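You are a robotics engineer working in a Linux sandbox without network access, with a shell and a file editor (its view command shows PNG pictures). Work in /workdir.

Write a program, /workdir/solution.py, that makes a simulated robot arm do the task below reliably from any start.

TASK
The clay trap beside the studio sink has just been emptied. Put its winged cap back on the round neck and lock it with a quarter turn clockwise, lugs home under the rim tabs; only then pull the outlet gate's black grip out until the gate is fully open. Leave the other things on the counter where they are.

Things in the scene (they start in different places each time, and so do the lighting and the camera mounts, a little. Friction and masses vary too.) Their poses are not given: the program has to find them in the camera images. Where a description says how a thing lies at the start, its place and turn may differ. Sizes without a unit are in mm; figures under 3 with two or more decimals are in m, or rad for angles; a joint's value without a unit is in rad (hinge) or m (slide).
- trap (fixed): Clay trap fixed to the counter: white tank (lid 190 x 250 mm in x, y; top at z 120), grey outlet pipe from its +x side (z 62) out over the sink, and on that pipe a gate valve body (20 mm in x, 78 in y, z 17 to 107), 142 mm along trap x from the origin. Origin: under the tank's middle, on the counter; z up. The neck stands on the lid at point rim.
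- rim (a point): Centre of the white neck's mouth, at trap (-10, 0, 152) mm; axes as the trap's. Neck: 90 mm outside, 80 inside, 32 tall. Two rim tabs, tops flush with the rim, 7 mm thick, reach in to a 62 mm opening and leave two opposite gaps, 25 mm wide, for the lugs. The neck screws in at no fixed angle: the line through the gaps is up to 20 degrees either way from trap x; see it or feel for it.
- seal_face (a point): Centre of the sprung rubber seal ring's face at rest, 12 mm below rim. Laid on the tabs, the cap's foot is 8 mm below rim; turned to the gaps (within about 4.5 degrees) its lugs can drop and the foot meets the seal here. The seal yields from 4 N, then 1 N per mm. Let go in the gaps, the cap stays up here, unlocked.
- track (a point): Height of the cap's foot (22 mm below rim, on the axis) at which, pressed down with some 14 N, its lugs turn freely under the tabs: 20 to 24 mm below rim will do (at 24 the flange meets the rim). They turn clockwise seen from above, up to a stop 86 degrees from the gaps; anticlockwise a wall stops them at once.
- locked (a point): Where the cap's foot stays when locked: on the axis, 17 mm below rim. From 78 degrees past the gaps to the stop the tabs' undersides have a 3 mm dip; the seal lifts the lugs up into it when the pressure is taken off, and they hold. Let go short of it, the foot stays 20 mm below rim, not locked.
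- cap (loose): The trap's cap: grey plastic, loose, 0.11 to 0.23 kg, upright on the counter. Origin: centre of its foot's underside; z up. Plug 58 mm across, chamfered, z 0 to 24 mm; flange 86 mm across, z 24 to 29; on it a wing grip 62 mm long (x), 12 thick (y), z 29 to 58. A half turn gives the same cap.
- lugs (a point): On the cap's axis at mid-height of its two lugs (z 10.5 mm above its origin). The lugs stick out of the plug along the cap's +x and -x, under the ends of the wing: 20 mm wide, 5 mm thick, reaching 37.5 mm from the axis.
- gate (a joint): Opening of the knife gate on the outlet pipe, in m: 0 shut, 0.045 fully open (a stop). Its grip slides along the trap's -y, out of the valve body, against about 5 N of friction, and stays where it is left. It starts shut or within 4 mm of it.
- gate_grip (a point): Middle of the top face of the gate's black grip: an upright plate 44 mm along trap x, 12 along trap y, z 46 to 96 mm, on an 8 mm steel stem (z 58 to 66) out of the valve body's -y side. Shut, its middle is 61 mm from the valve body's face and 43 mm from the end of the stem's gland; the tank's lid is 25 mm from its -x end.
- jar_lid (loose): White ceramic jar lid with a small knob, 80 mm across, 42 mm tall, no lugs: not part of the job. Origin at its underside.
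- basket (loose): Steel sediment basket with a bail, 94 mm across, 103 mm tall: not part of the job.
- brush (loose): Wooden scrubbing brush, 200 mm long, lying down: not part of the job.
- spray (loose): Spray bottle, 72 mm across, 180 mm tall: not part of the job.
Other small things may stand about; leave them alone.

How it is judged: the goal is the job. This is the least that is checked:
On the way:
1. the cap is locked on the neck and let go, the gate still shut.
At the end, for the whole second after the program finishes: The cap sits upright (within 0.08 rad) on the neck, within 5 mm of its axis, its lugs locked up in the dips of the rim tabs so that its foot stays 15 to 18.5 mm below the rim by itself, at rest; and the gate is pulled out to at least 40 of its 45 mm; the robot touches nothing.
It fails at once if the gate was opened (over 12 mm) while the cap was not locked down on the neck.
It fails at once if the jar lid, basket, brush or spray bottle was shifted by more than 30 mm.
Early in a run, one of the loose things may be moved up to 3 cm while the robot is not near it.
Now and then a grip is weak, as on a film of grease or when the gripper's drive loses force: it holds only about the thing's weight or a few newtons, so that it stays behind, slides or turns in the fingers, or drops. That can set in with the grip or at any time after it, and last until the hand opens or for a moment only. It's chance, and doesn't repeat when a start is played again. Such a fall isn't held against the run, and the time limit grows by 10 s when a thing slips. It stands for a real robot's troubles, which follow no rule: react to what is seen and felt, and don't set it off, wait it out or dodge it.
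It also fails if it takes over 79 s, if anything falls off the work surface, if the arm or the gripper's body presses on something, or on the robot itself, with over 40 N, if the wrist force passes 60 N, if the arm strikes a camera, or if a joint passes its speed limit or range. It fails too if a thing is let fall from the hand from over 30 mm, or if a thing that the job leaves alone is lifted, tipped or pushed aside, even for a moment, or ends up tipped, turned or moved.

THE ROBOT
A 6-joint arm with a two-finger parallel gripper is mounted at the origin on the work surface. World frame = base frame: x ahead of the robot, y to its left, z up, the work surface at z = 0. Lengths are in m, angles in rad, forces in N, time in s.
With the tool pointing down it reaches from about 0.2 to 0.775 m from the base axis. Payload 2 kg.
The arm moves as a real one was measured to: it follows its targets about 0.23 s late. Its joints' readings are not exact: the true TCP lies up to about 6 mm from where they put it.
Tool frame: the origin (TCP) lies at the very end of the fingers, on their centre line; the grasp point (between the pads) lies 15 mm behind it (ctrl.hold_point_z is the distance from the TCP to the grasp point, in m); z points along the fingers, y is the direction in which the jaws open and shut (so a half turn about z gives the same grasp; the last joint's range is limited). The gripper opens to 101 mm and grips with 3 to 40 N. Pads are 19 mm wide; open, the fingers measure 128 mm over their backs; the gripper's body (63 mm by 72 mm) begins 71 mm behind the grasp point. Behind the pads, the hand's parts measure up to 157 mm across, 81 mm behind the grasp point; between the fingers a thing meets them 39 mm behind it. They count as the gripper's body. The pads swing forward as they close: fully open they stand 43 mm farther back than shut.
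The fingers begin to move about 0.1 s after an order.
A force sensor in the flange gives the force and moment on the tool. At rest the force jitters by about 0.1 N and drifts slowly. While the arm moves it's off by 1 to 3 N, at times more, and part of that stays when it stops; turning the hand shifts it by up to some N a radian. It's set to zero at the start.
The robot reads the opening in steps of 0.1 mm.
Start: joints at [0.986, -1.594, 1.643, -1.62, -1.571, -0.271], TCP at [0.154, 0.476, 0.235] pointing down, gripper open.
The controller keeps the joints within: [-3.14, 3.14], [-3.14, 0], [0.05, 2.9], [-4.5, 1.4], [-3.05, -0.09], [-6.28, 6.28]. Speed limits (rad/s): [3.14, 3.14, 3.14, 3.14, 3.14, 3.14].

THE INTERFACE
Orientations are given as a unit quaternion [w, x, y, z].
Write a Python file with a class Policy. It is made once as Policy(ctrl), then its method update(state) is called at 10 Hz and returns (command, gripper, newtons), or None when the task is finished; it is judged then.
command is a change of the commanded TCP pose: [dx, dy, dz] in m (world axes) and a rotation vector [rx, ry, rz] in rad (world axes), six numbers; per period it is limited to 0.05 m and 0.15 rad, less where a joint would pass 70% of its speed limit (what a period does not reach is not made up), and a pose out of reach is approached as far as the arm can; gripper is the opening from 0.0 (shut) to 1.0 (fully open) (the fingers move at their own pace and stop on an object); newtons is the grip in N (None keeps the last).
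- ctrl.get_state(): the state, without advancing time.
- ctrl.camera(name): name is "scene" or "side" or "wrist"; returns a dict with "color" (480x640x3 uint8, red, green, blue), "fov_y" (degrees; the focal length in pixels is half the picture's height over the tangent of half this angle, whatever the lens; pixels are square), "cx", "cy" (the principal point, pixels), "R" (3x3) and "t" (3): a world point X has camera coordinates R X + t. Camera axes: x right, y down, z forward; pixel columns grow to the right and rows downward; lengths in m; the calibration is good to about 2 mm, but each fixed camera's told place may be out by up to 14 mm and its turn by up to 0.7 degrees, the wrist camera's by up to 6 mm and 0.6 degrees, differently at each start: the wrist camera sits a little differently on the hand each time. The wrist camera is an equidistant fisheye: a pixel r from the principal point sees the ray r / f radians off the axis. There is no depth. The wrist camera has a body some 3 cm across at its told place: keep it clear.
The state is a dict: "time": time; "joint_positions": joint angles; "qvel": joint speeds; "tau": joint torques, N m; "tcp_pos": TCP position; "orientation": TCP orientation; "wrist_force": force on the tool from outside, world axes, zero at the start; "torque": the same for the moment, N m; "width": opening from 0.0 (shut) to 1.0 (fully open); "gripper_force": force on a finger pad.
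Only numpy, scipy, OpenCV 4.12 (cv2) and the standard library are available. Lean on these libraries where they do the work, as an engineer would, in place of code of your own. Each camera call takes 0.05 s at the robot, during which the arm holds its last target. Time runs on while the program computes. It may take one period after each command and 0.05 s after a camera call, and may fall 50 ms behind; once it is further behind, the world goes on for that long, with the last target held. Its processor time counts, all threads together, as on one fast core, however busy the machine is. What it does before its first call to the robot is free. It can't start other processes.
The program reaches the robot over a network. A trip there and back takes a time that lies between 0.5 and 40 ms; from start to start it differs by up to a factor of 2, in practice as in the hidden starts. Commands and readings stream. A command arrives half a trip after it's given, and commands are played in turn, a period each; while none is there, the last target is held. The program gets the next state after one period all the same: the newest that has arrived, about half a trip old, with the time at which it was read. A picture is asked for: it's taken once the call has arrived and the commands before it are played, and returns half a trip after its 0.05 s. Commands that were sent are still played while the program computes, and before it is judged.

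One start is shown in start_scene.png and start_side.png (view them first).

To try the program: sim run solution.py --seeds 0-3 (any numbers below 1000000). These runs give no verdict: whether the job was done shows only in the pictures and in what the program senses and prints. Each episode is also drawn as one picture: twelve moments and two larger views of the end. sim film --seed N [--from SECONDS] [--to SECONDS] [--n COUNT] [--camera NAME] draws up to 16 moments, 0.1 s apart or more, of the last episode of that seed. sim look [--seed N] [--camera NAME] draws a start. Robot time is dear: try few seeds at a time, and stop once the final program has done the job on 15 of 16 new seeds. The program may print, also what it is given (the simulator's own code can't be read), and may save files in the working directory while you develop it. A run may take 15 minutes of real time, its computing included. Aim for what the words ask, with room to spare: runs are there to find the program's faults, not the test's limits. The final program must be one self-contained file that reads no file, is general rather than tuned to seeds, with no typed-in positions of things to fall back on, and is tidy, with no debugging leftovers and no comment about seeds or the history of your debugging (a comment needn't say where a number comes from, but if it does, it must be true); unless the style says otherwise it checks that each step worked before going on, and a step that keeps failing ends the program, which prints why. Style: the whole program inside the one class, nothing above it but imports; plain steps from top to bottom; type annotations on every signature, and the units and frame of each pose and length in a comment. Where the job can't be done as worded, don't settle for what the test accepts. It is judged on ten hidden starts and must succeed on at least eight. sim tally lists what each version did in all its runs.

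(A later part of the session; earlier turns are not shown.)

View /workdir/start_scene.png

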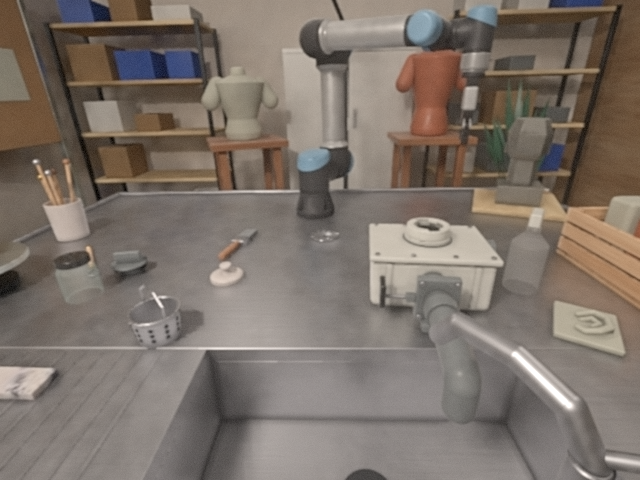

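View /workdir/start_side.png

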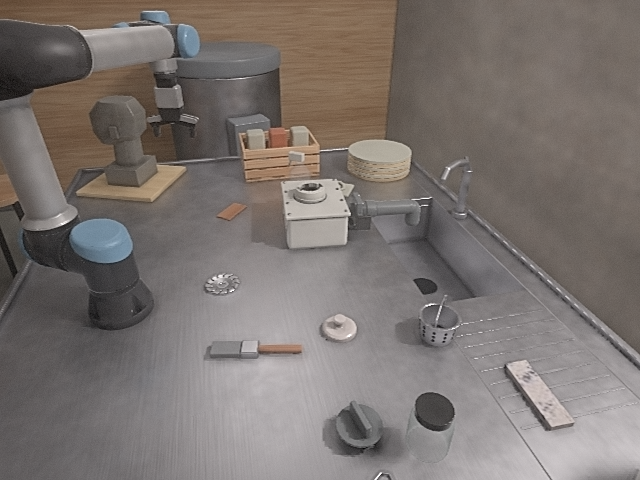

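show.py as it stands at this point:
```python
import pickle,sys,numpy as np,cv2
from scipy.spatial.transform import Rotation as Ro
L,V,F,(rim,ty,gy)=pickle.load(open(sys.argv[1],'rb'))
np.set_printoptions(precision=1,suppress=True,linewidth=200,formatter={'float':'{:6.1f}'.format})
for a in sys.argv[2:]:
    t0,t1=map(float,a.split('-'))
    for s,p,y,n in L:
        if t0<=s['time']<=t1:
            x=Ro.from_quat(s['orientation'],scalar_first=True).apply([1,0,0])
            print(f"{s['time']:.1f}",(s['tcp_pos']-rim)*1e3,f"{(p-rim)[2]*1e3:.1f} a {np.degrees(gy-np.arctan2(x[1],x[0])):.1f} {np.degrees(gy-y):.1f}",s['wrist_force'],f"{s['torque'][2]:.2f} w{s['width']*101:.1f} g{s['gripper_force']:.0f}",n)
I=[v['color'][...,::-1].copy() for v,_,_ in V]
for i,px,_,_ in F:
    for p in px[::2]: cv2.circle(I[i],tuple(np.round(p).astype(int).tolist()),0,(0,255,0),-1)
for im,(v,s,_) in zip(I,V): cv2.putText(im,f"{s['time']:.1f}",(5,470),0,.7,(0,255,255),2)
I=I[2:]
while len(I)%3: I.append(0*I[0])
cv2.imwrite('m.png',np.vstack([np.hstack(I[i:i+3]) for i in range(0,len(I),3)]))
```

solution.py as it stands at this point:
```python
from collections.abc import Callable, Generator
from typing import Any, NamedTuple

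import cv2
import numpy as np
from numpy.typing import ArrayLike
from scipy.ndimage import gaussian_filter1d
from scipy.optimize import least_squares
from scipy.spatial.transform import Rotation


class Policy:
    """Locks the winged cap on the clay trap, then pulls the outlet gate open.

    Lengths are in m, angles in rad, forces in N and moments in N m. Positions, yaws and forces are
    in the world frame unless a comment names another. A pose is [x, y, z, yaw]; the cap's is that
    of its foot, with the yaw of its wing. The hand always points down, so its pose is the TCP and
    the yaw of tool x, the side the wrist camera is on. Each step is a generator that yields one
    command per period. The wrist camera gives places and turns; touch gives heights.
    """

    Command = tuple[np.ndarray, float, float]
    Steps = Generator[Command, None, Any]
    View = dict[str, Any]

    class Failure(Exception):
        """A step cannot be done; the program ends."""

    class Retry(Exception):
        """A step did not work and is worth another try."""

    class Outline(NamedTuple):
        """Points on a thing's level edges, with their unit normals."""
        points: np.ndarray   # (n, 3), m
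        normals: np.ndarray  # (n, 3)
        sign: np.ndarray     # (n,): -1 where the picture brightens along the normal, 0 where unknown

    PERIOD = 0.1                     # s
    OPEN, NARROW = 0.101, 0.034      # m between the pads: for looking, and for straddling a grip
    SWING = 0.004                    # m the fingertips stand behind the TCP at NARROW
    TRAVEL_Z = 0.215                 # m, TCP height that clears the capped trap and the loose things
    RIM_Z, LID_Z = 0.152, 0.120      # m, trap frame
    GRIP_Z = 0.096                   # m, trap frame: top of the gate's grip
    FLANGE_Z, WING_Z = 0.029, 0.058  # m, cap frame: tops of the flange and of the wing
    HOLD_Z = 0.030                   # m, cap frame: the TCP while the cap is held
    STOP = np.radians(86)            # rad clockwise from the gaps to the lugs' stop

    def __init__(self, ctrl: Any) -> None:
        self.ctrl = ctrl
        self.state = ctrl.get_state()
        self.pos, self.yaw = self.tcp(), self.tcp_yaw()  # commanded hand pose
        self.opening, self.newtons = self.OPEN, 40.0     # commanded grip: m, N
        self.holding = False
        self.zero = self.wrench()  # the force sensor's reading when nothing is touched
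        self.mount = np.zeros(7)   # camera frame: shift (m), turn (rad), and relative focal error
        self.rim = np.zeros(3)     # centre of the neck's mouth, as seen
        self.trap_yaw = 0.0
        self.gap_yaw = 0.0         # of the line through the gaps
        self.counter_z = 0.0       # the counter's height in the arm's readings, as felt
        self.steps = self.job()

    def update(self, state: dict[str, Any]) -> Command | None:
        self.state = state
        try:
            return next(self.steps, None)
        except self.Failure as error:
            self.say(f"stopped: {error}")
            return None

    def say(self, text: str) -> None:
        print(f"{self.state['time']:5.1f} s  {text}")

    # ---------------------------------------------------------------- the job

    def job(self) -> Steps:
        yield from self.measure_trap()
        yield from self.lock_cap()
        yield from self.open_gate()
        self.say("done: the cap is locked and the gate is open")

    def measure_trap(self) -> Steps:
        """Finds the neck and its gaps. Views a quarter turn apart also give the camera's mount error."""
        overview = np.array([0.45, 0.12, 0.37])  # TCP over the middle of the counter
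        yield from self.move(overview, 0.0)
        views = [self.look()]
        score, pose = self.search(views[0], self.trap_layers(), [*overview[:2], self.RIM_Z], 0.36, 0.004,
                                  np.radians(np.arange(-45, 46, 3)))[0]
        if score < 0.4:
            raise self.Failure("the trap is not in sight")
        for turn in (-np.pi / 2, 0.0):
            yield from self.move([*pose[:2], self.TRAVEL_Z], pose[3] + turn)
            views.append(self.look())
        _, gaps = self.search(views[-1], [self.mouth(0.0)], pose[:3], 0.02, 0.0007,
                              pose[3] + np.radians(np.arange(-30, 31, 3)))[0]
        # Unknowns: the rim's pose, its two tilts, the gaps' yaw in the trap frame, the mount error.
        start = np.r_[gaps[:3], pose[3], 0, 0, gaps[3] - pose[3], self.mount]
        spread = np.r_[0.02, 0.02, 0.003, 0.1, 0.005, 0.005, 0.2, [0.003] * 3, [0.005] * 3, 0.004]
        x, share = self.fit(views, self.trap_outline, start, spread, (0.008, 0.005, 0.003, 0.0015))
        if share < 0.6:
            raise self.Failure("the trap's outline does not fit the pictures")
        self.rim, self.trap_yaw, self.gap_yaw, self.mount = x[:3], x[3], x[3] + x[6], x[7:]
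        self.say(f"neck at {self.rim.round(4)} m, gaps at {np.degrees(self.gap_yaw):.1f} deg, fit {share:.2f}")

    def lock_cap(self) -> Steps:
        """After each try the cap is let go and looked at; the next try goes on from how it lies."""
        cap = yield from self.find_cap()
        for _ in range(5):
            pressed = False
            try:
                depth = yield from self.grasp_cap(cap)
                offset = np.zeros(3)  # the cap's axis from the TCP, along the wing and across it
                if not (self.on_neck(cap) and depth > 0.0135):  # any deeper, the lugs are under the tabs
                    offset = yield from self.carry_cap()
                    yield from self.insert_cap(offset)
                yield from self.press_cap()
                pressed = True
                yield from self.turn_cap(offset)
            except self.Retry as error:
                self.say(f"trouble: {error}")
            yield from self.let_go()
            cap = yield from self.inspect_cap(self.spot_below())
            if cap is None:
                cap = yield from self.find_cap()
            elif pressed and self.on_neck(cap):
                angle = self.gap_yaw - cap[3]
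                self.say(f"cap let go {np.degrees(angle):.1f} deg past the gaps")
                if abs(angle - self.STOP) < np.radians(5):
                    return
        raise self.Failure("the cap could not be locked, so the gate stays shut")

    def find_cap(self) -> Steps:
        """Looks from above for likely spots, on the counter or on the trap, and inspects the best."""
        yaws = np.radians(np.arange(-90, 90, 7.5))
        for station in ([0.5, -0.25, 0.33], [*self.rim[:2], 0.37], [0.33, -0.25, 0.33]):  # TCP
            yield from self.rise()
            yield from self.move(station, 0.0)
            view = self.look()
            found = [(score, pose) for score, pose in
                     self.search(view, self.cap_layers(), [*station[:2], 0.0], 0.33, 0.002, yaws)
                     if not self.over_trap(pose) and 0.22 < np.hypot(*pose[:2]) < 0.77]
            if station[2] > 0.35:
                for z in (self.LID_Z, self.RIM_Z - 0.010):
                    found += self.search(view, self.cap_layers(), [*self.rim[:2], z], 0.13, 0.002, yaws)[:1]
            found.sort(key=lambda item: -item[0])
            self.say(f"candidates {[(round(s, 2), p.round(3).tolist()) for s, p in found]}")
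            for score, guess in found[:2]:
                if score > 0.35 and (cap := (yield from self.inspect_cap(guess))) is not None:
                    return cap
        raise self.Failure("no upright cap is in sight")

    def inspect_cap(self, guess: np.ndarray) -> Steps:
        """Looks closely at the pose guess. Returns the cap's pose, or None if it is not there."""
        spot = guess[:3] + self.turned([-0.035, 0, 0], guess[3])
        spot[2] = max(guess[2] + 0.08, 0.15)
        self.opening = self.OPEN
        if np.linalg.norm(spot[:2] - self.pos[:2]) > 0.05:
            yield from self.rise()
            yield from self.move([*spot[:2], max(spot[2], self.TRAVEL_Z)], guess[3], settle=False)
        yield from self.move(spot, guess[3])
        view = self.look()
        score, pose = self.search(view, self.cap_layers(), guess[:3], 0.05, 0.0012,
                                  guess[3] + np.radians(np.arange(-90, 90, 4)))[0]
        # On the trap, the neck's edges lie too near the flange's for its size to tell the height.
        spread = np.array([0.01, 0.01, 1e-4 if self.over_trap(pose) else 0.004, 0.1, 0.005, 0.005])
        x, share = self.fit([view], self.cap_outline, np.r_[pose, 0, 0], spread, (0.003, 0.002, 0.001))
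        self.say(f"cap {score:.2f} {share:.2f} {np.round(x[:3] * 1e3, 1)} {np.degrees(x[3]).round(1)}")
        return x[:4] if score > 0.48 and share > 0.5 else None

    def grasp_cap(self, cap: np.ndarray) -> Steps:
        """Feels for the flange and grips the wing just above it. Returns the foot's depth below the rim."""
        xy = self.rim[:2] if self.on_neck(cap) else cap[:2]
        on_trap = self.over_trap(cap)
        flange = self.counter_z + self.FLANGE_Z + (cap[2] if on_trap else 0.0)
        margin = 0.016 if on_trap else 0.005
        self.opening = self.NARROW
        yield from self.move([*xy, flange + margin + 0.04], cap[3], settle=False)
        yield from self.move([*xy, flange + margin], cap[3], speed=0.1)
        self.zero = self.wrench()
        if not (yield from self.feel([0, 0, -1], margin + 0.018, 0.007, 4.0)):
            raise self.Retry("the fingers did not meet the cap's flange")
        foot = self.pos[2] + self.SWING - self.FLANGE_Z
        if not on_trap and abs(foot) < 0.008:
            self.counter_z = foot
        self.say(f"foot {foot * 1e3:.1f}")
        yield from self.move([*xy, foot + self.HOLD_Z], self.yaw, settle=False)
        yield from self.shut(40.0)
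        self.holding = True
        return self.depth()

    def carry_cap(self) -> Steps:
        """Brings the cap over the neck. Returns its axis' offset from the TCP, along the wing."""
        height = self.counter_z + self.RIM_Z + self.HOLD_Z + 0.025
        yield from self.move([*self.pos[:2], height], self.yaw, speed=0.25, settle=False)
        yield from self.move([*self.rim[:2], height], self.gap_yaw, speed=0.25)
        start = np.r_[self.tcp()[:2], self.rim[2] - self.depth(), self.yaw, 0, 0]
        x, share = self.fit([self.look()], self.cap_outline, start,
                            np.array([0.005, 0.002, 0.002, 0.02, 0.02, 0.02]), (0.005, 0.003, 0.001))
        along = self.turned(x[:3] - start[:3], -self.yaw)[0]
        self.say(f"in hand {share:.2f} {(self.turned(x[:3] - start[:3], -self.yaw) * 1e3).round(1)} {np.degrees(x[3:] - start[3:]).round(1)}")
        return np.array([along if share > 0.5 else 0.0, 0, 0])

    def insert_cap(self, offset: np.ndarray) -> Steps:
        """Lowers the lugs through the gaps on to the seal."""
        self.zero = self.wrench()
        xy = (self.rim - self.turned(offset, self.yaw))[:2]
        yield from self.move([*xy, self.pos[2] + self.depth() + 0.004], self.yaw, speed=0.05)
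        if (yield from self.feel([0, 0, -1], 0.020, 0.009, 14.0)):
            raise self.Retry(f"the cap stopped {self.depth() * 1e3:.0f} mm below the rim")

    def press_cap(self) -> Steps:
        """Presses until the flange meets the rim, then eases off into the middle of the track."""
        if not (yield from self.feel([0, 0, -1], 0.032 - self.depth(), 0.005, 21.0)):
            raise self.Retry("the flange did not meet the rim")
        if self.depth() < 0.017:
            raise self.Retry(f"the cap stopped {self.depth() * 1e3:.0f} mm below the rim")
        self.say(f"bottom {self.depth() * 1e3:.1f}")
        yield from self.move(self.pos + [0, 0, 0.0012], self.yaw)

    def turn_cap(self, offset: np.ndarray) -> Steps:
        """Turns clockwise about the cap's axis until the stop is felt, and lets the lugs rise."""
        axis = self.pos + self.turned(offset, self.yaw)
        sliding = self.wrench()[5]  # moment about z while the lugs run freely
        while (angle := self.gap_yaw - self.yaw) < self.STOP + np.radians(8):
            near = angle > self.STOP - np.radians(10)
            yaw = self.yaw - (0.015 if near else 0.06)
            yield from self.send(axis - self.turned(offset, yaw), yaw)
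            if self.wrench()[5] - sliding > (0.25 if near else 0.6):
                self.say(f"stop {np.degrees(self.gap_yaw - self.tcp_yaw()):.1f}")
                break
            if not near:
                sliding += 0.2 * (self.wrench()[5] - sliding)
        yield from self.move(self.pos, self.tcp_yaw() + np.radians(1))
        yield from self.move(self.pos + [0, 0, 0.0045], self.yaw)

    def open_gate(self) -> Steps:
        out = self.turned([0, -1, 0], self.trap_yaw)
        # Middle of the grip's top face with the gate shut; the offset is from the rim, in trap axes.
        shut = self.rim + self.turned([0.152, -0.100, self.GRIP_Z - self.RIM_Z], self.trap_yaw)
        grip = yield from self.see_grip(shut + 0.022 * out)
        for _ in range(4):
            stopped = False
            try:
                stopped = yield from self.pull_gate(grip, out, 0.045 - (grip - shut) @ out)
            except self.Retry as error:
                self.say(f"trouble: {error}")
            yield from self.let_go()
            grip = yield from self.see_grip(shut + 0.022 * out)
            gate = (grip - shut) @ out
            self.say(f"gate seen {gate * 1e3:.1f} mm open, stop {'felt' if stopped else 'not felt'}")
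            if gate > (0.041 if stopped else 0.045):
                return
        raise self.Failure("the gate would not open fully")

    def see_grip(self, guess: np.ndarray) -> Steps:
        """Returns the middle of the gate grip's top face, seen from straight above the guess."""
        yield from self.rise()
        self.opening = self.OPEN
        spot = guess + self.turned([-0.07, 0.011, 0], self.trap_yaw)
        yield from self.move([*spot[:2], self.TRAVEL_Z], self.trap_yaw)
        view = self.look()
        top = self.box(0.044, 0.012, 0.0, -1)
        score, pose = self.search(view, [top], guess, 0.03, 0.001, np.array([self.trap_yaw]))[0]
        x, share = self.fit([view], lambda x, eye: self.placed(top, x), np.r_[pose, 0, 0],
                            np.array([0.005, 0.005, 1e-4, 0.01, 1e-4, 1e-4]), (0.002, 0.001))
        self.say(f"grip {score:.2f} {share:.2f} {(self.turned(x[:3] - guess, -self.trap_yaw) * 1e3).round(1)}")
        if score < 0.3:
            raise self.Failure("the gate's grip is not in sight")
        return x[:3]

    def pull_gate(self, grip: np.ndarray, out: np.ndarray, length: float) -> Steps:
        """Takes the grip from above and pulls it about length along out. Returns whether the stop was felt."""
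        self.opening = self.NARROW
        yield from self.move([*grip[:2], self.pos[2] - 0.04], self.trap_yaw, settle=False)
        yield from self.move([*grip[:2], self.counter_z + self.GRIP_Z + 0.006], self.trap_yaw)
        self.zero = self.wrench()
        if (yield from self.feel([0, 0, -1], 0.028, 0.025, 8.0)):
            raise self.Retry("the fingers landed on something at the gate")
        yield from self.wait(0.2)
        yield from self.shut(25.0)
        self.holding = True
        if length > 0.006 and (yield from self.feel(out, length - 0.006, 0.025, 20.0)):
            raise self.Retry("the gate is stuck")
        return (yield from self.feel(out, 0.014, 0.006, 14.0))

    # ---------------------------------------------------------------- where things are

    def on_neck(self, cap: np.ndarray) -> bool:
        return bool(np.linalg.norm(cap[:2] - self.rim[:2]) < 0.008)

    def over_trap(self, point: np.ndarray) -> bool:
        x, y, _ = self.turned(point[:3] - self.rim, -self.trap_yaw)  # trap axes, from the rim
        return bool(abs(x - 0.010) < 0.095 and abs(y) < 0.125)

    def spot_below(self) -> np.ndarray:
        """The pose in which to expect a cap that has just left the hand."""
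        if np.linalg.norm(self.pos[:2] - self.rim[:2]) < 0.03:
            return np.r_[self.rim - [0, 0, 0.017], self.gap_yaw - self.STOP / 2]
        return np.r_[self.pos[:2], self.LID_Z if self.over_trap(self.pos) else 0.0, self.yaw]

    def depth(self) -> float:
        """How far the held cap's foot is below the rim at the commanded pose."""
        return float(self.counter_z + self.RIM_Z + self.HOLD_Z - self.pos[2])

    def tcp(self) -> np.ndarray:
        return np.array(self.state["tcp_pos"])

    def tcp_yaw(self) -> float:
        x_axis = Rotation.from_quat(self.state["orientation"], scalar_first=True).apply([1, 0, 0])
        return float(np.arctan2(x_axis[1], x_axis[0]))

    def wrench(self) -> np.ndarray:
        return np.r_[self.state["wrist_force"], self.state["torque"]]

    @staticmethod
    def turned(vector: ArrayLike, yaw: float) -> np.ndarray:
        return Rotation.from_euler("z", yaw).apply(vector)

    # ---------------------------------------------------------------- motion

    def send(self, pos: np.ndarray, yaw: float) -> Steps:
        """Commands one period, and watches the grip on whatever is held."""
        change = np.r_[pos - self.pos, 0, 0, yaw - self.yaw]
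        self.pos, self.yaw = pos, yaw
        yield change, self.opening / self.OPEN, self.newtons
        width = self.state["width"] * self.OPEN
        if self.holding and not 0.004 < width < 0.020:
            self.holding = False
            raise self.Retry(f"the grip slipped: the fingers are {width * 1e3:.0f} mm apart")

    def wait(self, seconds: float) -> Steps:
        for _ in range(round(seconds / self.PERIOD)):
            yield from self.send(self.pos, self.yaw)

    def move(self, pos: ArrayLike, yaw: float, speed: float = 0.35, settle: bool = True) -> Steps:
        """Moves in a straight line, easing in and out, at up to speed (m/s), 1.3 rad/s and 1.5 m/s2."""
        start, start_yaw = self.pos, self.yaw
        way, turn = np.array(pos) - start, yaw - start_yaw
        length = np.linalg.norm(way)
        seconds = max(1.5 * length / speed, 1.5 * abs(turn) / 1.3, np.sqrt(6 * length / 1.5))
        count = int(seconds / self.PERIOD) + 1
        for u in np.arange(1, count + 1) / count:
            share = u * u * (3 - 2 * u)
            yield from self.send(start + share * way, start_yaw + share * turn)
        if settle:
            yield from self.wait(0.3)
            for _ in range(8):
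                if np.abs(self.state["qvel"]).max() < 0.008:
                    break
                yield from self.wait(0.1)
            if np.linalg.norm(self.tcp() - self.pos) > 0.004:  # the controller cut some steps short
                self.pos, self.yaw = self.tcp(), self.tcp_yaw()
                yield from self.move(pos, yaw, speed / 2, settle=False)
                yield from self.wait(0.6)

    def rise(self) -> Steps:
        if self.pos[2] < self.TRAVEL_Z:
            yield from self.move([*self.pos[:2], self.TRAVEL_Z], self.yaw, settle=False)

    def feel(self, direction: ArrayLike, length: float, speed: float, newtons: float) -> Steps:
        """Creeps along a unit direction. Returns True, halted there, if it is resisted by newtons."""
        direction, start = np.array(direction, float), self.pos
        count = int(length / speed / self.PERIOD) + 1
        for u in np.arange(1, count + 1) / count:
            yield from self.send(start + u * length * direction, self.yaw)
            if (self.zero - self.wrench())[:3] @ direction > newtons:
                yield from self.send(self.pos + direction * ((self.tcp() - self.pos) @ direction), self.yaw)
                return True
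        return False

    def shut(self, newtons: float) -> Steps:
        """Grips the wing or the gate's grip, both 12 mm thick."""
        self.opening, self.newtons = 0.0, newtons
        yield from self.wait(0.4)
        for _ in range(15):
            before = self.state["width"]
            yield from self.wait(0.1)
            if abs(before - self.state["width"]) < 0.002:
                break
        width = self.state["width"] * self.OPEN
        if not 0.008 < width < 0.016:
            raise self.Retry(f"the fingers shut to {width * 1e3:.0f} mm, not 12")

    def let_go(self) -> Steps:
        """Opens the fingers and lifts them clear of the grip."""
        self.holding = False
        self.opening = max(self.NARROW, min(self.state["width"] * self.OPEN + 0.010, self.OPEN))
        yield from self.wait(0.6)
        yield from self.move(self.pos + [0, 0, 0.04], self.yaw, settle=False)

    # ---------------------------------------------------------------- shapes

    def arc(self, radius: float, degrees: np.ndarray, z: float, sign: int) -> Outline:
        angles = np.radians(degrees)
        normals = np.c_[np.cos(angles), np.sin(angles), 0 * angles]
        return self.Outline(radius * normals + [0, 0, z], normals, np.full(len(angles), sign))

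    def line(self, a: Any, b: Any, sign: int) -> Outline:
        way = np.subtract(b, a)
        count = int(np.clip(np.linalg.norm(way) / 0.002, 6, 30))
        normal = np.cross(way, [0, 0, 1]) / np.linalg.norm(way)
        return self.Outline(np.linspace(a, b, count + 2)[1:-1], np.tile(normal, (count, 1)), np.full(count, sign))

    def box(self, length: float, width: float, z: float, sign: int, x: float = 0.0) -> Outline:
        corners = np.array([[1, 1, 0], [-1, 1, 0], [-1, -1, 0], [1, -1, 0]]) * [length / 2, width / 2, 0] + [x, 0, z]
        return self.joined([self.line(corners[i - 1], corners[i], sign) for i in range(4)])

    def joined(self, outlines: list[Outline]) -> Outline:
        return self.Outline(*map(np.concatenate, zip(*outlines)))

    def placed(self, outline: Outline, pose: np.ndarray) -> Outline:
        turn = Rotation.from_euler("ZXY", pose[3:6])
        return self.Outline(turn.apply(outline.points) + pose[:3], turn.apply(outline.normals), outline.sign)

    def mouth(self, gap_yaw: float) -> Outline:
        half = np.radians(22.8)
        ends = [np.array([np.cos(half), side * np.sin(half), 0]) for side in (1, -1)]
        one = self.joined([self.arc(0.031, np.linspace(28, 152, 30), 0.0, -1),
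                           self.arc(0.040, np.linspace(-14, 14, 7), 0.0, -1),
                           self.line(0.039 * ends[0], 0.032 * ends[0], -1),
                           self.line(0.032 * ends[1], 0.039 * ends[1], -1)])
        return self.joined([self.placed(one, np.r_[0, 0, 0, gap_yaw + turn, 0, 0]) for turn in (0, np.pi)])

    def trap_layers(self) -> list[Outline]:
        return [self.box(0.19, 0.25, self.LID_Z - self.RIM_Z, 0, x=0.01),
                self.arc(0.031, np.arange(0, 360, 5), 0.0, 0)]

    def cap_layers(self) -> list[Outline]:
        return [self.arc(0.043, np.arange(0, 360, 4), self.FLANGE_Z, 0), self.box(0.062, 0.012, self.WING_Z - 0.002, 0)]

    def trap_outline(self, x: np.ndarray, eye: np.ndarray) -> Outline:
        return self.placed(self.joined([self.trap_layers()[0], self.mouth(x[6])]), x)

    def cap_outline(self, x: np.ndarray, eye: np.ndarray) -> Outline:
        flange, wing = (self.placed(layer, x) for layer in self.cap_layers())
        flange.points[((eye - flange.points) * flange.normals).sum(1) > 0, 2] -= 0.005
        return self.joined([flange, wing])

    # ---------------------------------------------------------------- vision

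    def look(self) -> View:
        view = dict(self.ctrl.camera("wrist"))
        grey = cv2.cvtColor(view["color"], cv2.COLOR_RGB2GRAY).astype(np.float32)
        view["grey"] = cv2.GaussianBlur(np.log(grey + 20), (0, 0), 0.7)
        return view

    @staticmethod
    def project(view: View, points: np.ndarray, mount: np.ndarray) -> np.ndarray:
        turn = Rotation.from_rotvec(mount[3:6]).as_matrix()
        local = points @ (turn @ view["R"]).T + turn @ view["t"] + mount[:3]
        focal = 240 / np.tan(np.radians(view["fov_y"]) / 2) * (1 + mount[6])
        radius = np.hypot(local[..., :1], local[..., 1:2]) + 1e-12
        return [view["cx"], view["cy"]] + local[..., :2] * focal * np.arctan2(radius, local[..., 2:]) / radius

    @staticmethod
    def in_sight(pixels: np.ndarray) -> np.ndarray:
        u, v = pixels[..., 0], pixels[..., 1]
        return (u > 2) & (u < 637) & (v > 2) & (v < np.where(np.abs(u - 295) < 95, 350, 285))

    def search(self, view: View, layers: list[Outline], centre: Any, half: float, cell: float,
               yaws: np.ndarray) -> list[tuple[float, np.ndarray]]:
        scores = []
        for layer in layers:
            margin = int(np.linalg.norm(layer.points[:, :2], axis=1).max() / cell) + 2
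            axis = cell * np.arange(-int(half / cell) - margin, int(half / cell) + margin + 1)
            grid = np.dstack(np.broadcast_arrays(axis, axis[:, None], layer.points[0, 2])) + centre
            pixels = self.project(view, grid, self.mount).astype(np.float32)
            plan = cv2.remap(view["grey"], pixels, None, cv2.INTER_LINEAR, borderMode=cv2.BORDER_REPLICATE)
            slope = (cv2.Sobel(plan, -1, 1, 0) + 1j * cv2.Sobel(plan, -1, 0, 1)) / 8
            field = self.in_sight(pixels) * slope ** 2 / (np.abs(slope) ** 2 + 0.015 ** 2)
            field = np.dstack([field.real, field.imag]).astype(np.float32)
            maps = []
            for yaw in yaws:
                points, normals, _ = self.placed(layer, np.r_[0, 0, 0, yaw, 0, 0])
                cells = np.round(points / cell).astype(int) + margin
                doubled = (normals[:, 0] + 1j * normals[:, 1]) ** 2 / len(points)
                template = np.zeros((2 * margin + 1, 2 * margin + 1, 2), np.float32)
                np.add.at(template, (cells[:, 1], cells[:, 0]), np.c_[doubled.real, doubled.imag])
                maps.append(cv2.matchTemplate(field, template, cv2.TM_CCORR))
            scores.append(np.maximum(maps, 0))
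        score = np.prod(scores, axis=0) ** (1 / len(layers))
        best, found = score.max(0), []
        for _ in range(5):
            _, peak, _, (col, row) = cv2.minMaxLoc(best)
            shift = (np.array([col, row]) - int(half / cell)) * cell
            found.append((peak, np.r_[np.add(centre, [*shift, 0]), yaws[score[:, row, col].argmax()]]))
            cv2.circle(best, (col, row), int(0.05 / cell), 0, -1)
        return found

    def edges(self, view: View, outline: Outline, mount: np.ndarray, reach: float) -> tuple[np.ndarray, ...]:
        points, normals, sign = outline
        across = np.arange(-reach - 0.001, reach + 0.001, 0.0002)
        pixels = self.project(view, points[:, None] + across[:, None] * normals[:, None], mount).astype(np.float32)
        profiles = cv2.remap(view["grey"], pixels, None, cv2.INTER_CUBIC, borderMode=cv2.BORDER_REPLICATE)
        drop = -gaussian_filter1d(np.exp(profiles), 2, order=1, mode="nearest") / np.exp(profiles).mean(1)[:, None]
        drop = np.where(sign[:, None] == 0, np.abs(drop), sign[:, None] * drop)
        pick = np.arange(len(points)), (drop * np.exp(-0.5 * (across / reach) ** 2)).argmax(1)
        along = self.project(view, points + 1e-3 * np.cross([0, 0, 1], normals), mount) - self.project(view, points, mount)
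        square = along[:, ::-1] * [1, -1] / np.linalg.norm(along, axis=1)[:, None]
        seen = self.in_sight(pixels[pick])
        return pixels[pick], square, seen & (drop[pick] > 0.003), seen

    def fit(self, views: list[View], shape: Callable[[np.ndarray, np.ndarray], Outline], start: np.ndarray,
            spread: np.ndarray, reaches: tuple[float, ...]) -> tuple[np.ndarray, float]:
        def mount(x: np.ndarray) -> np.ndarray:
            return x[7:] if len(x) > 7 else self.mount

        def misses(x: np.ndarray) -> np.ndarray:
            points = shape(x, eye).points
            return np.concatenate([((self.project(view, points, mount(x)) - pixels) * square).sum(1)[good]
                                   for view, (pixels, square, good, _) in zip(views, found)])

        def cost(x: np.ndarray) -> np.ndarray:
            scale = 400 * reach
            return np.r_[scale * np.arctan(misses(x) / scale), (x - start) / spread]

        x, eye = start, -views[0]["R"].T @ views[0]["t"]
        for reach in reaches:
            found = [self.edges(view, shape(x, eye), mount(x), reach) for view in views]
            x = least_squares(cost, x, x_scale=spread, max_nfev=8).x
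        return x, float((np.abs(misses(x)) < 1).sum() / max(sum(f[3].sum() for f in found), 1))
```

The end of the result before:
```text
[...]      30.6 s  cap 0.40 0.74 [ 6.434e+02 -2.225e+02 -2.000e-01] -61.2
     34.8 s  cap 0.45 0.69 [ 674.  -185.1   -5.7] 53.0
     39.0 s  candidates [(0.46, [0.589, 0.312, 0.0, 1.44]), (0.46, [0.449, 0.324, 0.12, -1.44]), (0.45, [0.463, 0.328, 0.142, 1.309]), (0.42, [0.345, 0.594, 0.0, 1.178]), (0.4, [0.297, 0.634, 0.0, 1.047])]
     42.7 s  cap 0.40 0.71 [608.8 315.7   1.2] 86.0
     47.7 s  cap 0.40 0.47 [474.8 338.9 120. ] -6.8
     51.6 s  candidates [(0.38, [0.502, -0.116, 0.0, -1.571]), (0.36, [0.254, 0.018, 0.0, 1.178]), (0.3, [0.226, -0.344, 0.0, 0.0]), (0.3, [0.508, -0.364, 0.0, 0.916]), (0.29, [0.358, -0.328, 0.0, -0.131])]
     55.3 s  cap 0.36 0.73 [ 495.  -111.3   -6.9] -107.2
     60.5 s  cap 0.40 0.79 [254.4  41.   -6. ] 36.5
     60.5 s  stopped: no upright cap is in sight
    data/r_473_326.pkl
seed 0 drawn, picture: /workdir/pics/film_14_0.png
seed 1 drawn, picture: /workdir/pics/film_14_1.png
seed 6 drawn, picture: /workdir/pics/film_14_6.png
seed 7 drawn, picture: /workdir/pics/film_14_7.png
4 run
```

```bash
cd /workdir; sim film --seed 1 --from 20.9 --to 22.9 --n 12 --camera wrist; sim film --seed 7 --from 21 --to 23.2 --n 12 --camera side; python3 show.py data/r_473_326.pkl 21-22.2 | cut -c1-130
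```

View /workdir/m.png

```text
picture: /workdir/pics/part_0_1.png
picture: /workdir/pics/part_1_7.png
21.0 [ -38.4 -439.8   56.9] 57.0 a 33.0 27.0 [  -1.4   -3.7   -1.9] -0.04 w11.4 g22 carry_cap/move
21.1 [ -36.3 -417.1   57.0] 57.0 a 31.3 25.2 [  -1.5   -4.2   -1.3] -0.05 w11.4 g22 carry_cap/move
21.2 [ -34.2 -393.8   56.9] 57.0 a 29.6 23.3 [  -1.1   -4.1   -1.2] -0.06 w11.4 g22 carry_cap/move
21.3 [ -32.0 -370.0   56.9] 57.0 a 27.8 21.5 [  -1.4   -4.5   -1.4] -0.05 w11.4 g22 carry_cap/move
21.4 [ -29.7 -345.9   57.0] 57.0 a 26.0 19.7 [  -1.6   -4.0    0.3] -0.05 w13.6 g0 carry_cap/move
21.5 [ -27.5 -321.6   57.0] 57.0 a 24.1 17.9 [  -1.6   -4.1    0.1] -0.05 w13.6 g0 carry_cap/move
21.6 [ -25.3 -297.2   57.0] 57.0 a 22.3 16.1 [  -1.4   -4.7   -1.5] -0.03 w13.6 g0 carry_cap/move
21.7 [ -23.2 -273.0   57.1] 57.0 a 20.5 14.3 [  -1.3   -5.1   -0.5] -0.05 w13.6 g0 carry_cap/move
21.8 [ -21.0 -248.9   57.1] 57.0 a 18.7 12.7 [  -0.7   -4.8   -0.5] -0.04 w5.5 g0 carry_cap/move
21.9 [ -19.0 -225.2   57.1] 57.0 a 16.9 12.7 [  -0.9   -3.5   -0.3] -0.04 w0.0 g0 let_go/wait
22.0 [ -16.9 -202.1   57.1] 57.0 a 15.1 12.7 [  -1.3   -2.8    0.5] -0.03 w-0.0 g0 let_go/wait
22.1 [ -15.8 -184.7   57.0] 57.0 a 13.8 12.7 [  -0.4   -3.9   -0.0] -0.05 w8.3 g0 let_go/wait
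```

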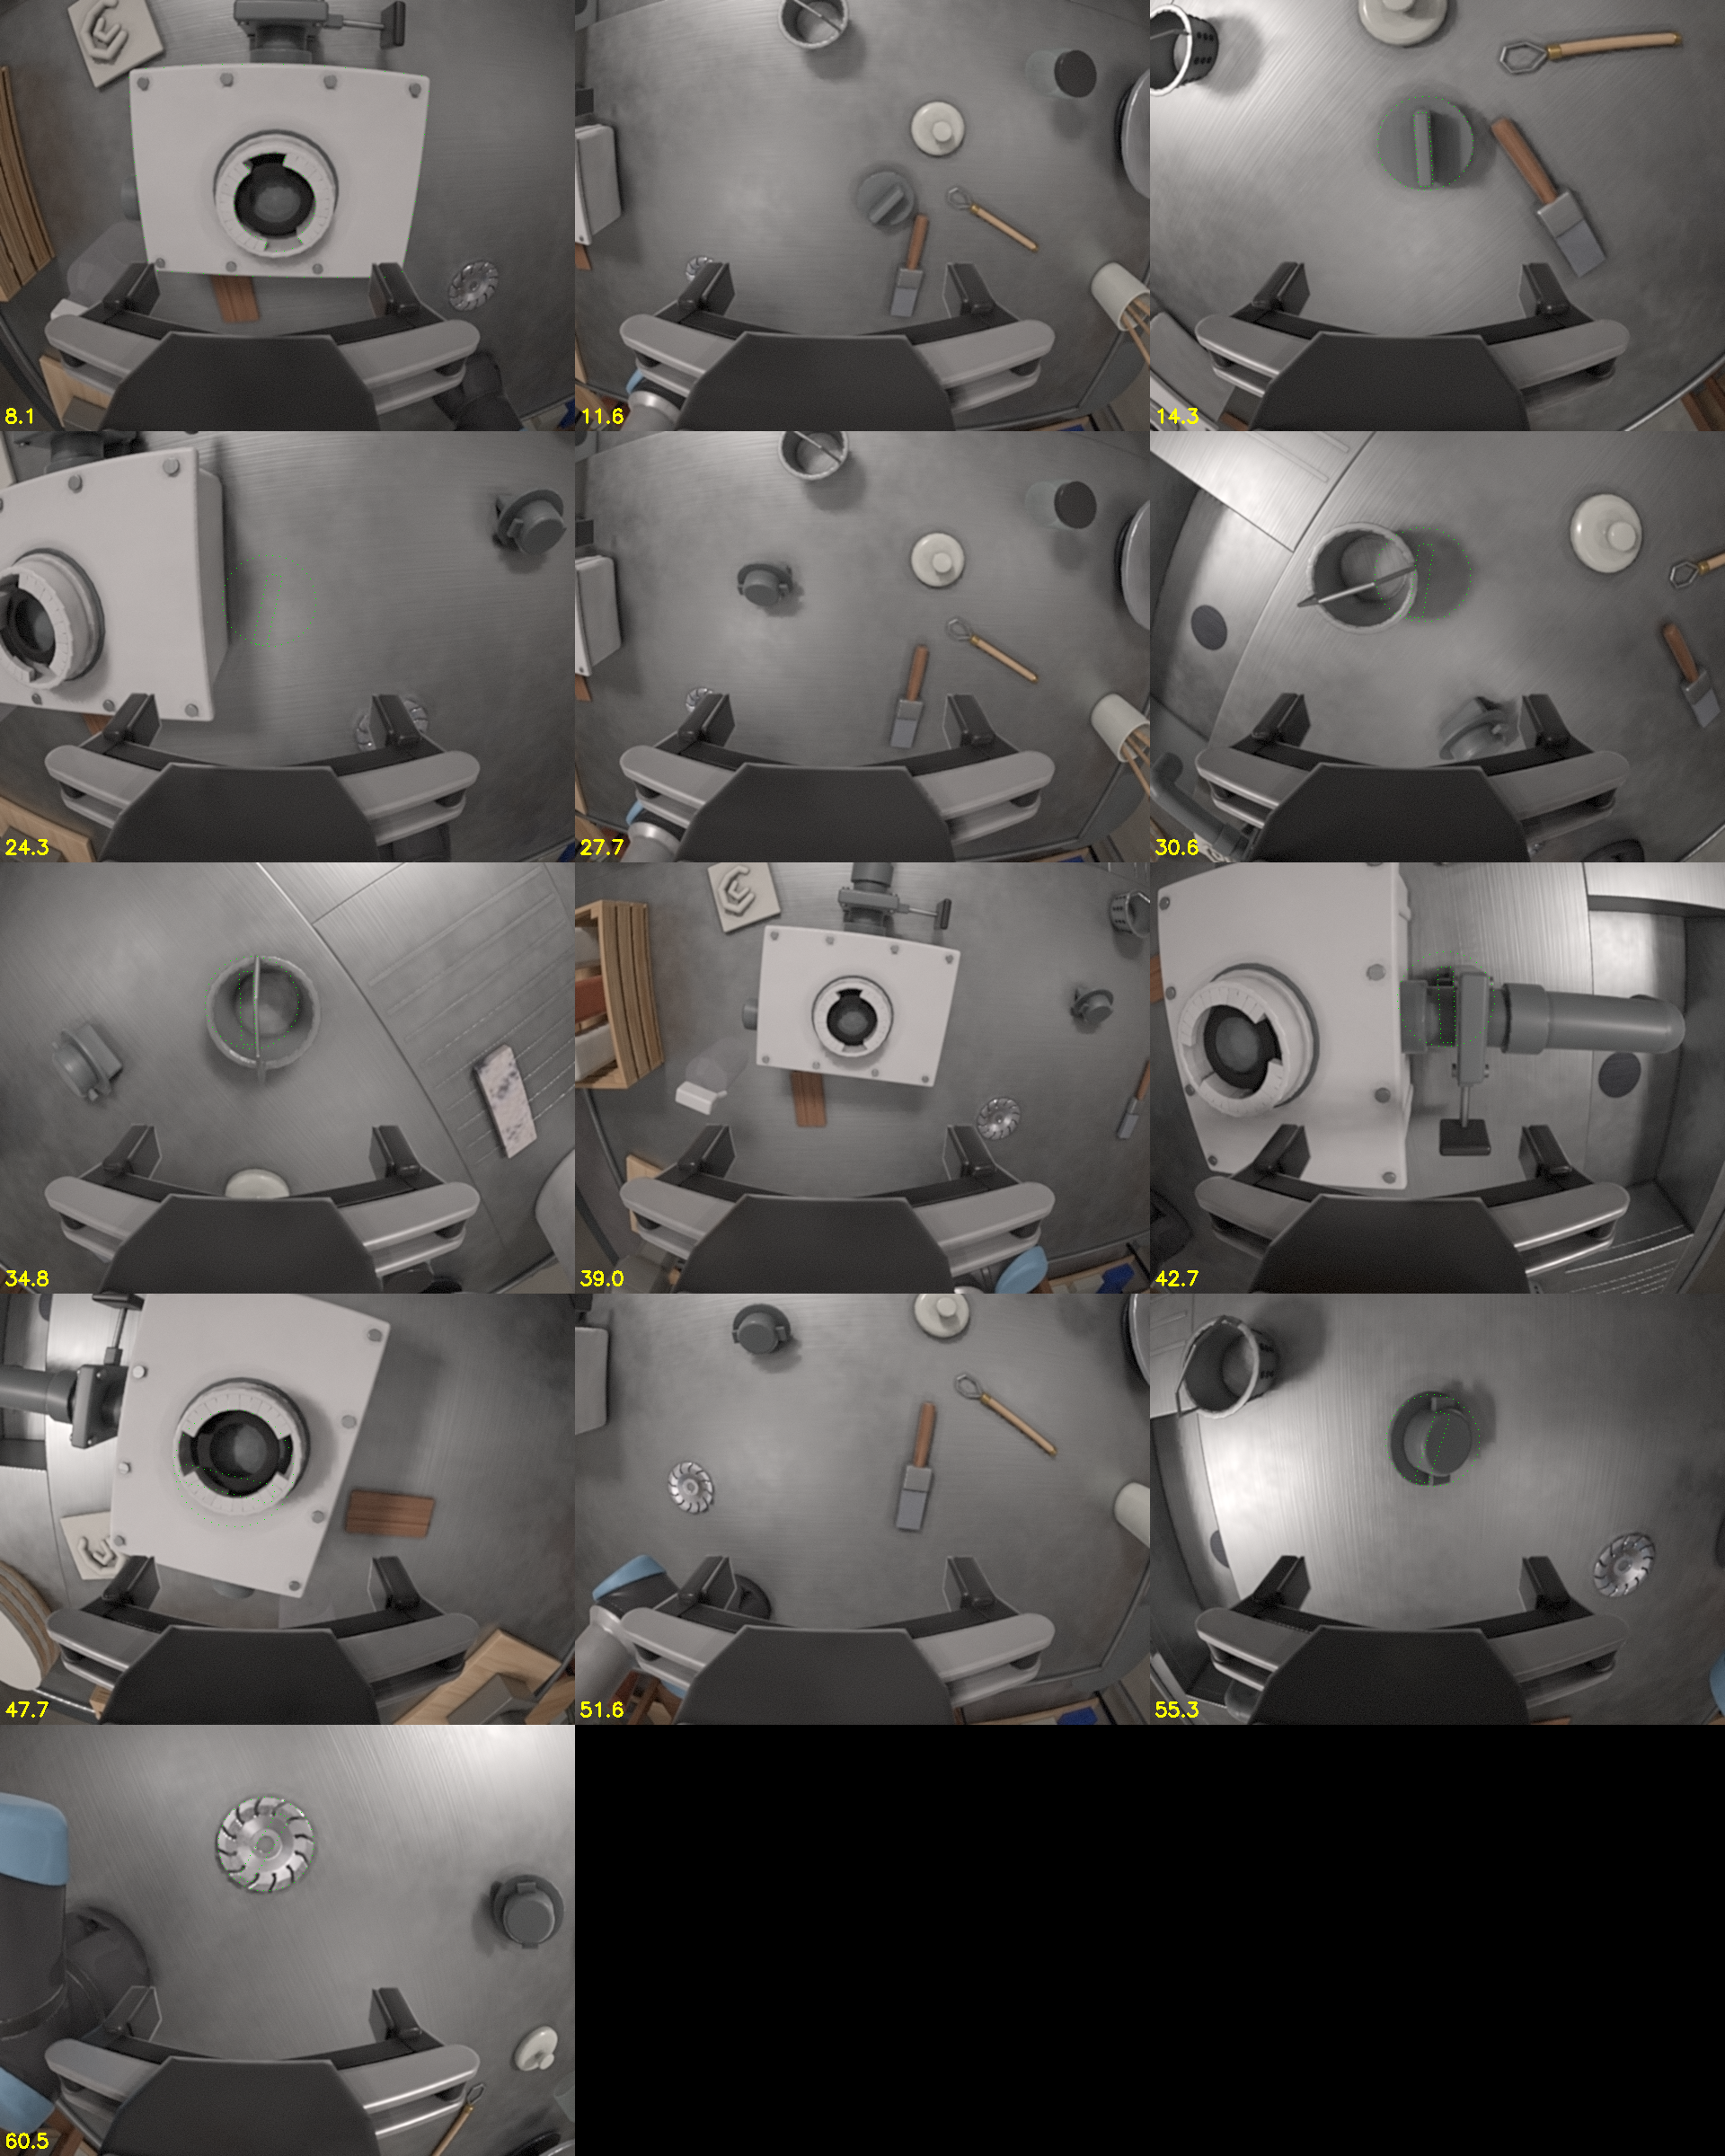

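View /workdir/pics/part_0_1.png

View /workdir/pics/part_1_7.png

```bash
cd /workdir; python3 - <<'E'
import pickle,glob
for f in glob.glob('data/r_*.pkl'):
    L=pickle.load(open(f,'rb'))[0]
    print(f,' '.join(f"{s['gripper_force']:.0f}" for s,p,y,n in L[::3] if s['gripper_force']>1))
E
```

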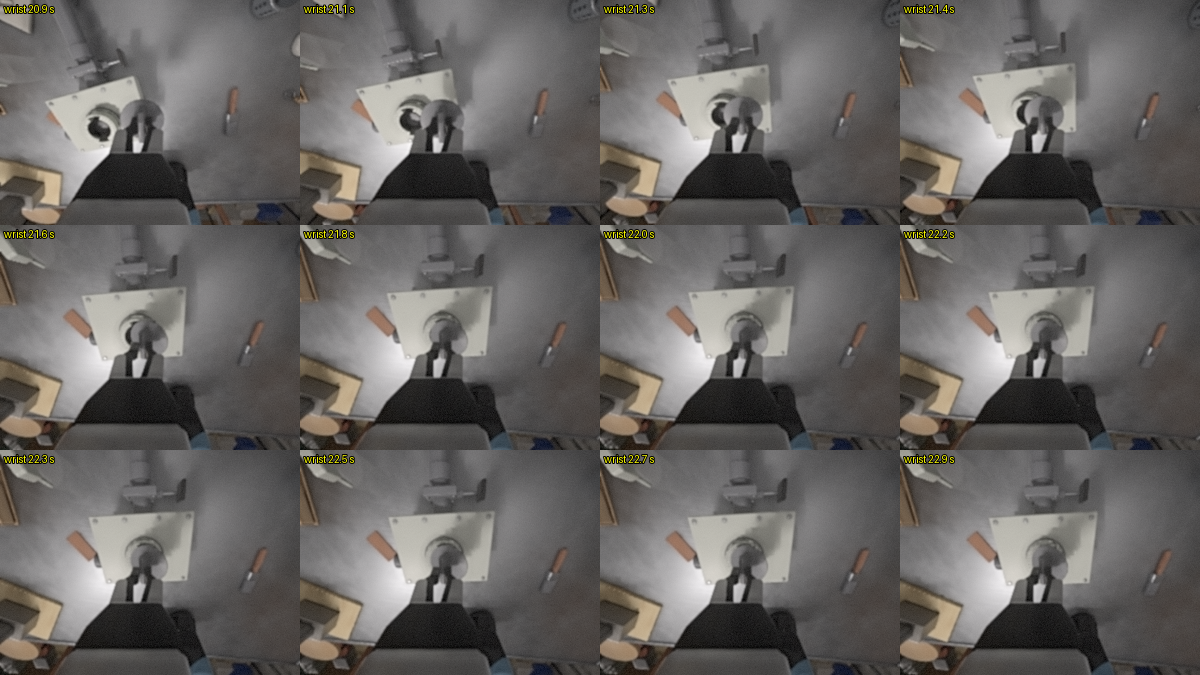

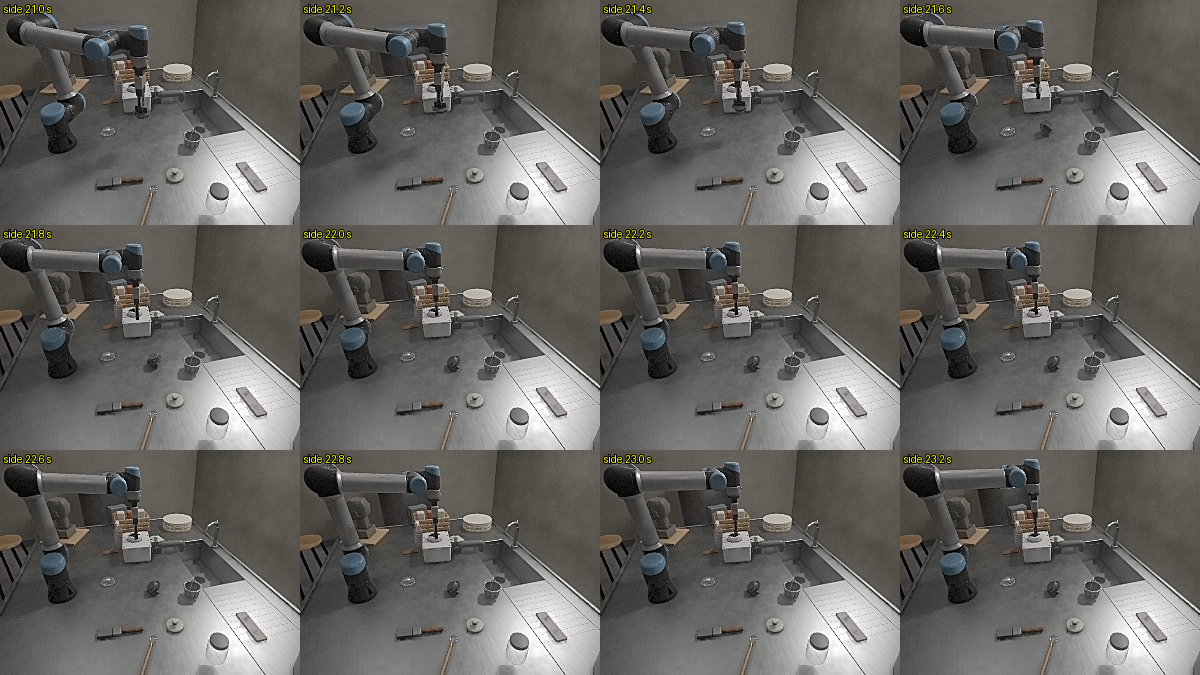

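```text
data/r_481_49.pkl 5 35 35 35 1 5 35 35 35 35 35 35 35 35 35 35 35 35 35 35 35 35 35 35 35 35 35 35 35 35 35 35 35 35 36 36 36 36 37 37 37 40 37 37 37 37 37 37 37 37 37 37 37 37 38 37 37 36 36 3 22 22 22 22 22 22 22 22 22 22 22 22
data/r_473_326.pkl 7 35 22 22 22 22 22 22 22 22 22 22
data/r_377_249.pkl 4 35 35 35 35 35 35 35 35 35 35 35 35 35 35 35 35 35 35 35 35 35 35 35 35 35 35 35 36 36 36 37 37 37 37 37 40 38 37 37 37 37 37 37 37 37 37 37 37 38 39 38 38 37 36 23 23 23 23 23 23 23 23 23 23 23 23 24
data/r_507_32.pkl 3 35 35 35 35 35 35 35 35 35 35 35 35 35 35 35 35 35 35 35 35 35 36 36 36 36 37 37 37 37 38 37 37 37 37 37 37 37 37 37 37 37 37 38 46 39 38 37 37 3 5 34 37 37 38 19 19 19 19 19 19 19 19 19 19 19 19 19
data/r_486_111.pkl 9 35 35 35 35 35 35 35 35 35 35 35 35 35 35 35 35 35 35 35 35 35 35 35 35 35 35 35 36 36 36 36 36 37 37 39 37 6 7 7 7 7 7 7 7 9 9 9 9 11 11 10 7 7 5 33 22 3 3 3 3 3 3 3 3 3 3 5 5 5
```

```bash
cd /workdir; cat > edit.py <<'E'
s=open('solution.py').read()
def R(a,b):
    global s
    assert s.count(a)==1,a
    s=s.replace(a,b)
def B(a,b,new):
    global s
    i=s.index(a);j=s.index(b,i); s=s[:i]+new+s[j:]
R("""                    offset = yield from self.carry_cap()
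""","""                    yield from self.carry_cap()
                    offset = yield from self.check_hold()
""")
R("""            yield from self.let_go()
            cap = yield from self.inspect_cap(self.spot_below())
""","""            guess = self.spot_below()
            yield from self.let_go()
            cap = yield from self.inspect_cap(guess)
""")
B("    def find_cap","    def inspect_cap",'''    def find_cap(self) -> Steps:
        """Looks from above for likely spots, on the counter or on the trap, and inspects them."""
        yaws = np.radians(np.arange(-90, 90, 7.5))
        doubtful = []
        for station in np.array([[0.5, -0.25, 0.33], [*self.rim[:2], 0.37], [0.33, -0.25, 0.33]]):  # TCP
            yield from self.rise()
            yield from self.move(station, 0.0)
            view = self.look()
            found = [(score, pose) for score, pose in
                     self.search(view, self.cap_layers(), [*station[:2], 0.0], 0.33, 0.002, yaws)
                     if not self.over_trap(pose) and 0.28 < np.hypot(*pose[:2]) < 0.77]
            if self.over_trap(station):
                for z in (self.LID_Z, self.RIM_Z - 0.010):
                    found += self.search(view, self.cap_layers(), [*self.rim[:2], z], 0.13, 0.002, yaws)[:1]
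            for score, guess in sorted(found, key=lambda item: -item[0]):
                if score < 0.53:
                    doubtful.append((score, guess))
                elif (cap := (yield from self.inspect_cap(guess))) is not None:
                    return cap
        for _, guess in sorted(doubtful, key=lambda item: -item[0])[:3]:
            if (cap := (yield from self.inspect_cap(guess))) is not None:
                return cap
        raise self.Failure("no upright cap is in sight")

''')
R("score > 0.48 and","score > 0.52 and")
R("margin = 0.016 if on_trap else 0.005","margin = 0.024 if on_trap and cap[2] > self.LID_Z + 0.005 else 0.005")
B("    def carry_cap","    def press_cap",'''    def carry_cap(self) -> Steps:
        """Brings the cap 25 mm over the rim, its lugs over the gaps."""
        height = self.counter_z + self.RIM_Z + self.HOLD_Z + 0.025
        yield from self.move([*self.pos[:2], height], self.yaw, speed=0.25, settle=False)
        yield from self.move([*self.rim[:2], height], self.gap_yaw, speed=0.25)

    def check_hold(self) -> Steps:
        """Returns the held cap's offset from the TCP. A cap that has shifted is set down on the lid."""
        start = np.r_[self.tcp()[:2], self.rim[2] - self.depth(), self.yaw, 0, 0]
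        x, share = self.fit([self.look()], self.held_outline, start,
                            np.array([0.005, 0.002, 0.002, 0.02, 0.02, 0.02]), (0.005, 0.003, 0.001))
        along, _, up = self.turned(x[:3] - start[:3], -self.yaw)
        self.say(f"in hand {share:.2f} {(self.turned(x[:3] - start[:3], -self.yaw) * 1e3).round(1)} {np.degrees(x[3:] - start[3:]).round(1)}")
        if share > 0.6 and abs(along) < 0.005 and up > -0.005:
            return np.array([along, 0, 0])
        corner = self.rim + self.turned([0.062, -0.085, 0], self.trap_yaw)  # free part of the lid
        yield from self.move([*corner[:2], self.pos[2]], self.yaw, speed=0.2, settle=False)
        yield from self.move(self.pos - [0, 0, 0.028], self.yaw, speed=0.1)
        self.zero = self.wrench()
        yield from self.feel([0, 0, -1], 0.035, 0.012, 5.0)
        raise self.Retry("the cap had shifted in the fingers")

    def insert_cap(self, offset: np.ndarray) -> Steps:
        """Lowers the lugs through the gaps on to the seal."""
        self.zero = self.wrench()
        yield from self.send(np.r_[(self.rim - self.turned(offset, self.yaw))[:2], self.pos[2]], self.yaw)
        for depth, speed in ((-0.002, 0.018), (0.016, 0.009)):
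            if (yield from self.feel([0, 0, -1], depth - self.depth(), speed, 11.0)):
                raise self.Retry(f"the cap stopped {self.depth() * 1e3:.0f} mm below the rim")

''')
R("""        if np.linalg.norm(self.pos[:2] - self.rim[:2]) < 0.03:
""","""        tcp = self.tcp()
        if np.linalg.norm(tcp[:2] - self.rim[:2]) < 0.03:
""")
R("np.r_[self.pos[:2], self.LID_Z if self.over_trap(self.pos) else 0.0, self.yaw]","np.r_[tcp[:2], self.LID_Z if self.over_trap(tcp) else 0.0, self.yaw]")
R("""        return self.joined([flange, wing])
""","""        return self.joined([flange, wing])

    def held_outline(self, x: np.ndarray, eye: np.ndarray) -> Outline:
        \"\"\"The part of the cap's outline that the shut fingers leave in sight.\"\"\"
        outline = self.cap_outline(x, eye)
        local = self.joined(self.cap_layers()).points
        return self.Outline(*(part[local[:, 0] > -0.005] for part in outline))
""")
open('solution.py','w').write(s)
E
python3 edit.py; cat > off3.py <<'E'
import pickle,glob
from solution import *
np.set_printoptions(precision=1,suppress=True,linewidth=160)
class C:
    def get_state(s): return s.st
    def camera(s,n): return s.v
for f in glob.glob('data/r_*.pkl'):
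    L,V,F,(rim,ty,gy)=pickle.load(open(f,'rb'))
    for i,px,start,x0 in F:
        v,st,m=V[i]
        if st['width']>.2: continue
        c=C();c.st=st;c.v=v;p=Policy(c);p.mount=m; view=p.look()
        for d in([0,0,0],[0,0,.004],[0,0,.008],[0,0,.015],[.008,0,0],[-.008,0,.015]):
            s0=start+np.r_[p.turned(d,start[3]),0,0,0]
            x,sh=p.fit([view],p.held_outline,s0,np.array([0.005, 0.002, 0.002, 0.02, 0.02, 0.02]),(.005,.003,.001))
            print(f[7:14],d,round(sh,2),p.turned(x[:3]-s0[:3],-start[3])*1e3,np.degrees(x[3:]-s0[3:]))
E
python3 off3.py
```

```text
481_49. [0, 0, 0] 0.76 [1.1 0.4 0.8] [-0.1  0.1 -0.3]
481_49. [0, 0, 0.004] 0.74 [ 1.1  0.5 -1.9] [-0.5  0.2  0. ]
481_49. [0, 0, 0.008] 0.64 [ 2.1  0.3 -1.1] [-0.3  0.2 -0.1]
481_49. [0, 0, 0.015] 0.54 [ 3.   0.  -1.9] [-0.5  0.3  0.7]
481_49. [0.008, 0, 0] 0.49 [-0.9 -0.5 -1.7] [-0.3 -0.2  0.6]
481_49. [-0.008, 0, 0.015] 0.44 [ 0.6 -1.2 -0.3] [ 0.1 -0.  -0. ]
377_249 [0, 0, 0] 0.64 [-0.2  0.4  2.4] [-0.5  0.8 -1. ]
377_249 [0, 0, 0.004] 0.66 [-0.2  0.2 -0.7] [-0.5  0.6 -0.7]
377_249 [0, 0, 0.008] 0.61 [ 0.1 -0.6 -1.2] [-0.3 -0.   0.1]
377_249 [0, 0, 0.015] 0.46 [ 1.7 -1.9 -1.4] [ 0.6 -0.4  0.6]
377_249 [0.008, 0, 0] 0.47 [ 0.2 -0.5 -0.2] [ 0.2  0.3 -0.5]
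377_249 [-0.008, 0, 0.015] 0.49 [-2.8 -1.6 -1.6] [-0.6  1.2  0.4]
507_32. [0, 0, 0] 0.78 [-0.4  0.4  0.9] [ 0.1 -0.  -0.9]
507_32. [0, 0, 0.004] 0.76 [-0.3  0.4 -2.1] [ 0.   0.1 -0.5]
507_32. [0, 0, 0.008] 0.7 [-0.2  0.8 -2.4] [0.1 0.8 0.5]
507_32. [0, 0, 0.015] 0.5 [ 1.8 -1.  -2.1] [ 0.2 -0.2  0.7]
507_32. [0.008, 0, 0] 0.47 [-1.7 -0.2 -0.6] [ 0.1  0.2 -0.1]
507_32. [-0.008, 0, 0.015] 0.48 [ 0.9 -0.8 -0.1] [-0.1  0.2  0.2]
486_111 [0, 0, 0] 0.78 [1.6 0.1 1.6] [-0.1  0.1 -0.3]
486_111 [0, 0, 0.004] 0.79 [ 1.7  0.2 -1.4] [ 0.1  0.3 -0.2]
486_111 [0, 0, 0.008] 0.58 [ 2.5 -0.  -1.1] [ 0.1  0.4 -0.5]
486_111 [0, 0, 0.015] 0.4 [ 2.9 -0.4 -2.4] [0.  0.1 1. ]
486_111 [0.008, 0, 0] 0.63 [-0.5  0.  -0.3] [-0.6 -0.   0.1]
486_111 [-0.008, 0, 0.015] 0.43 [-0.4 -1.3 -0.7] [0.  0.3 0.1]
```

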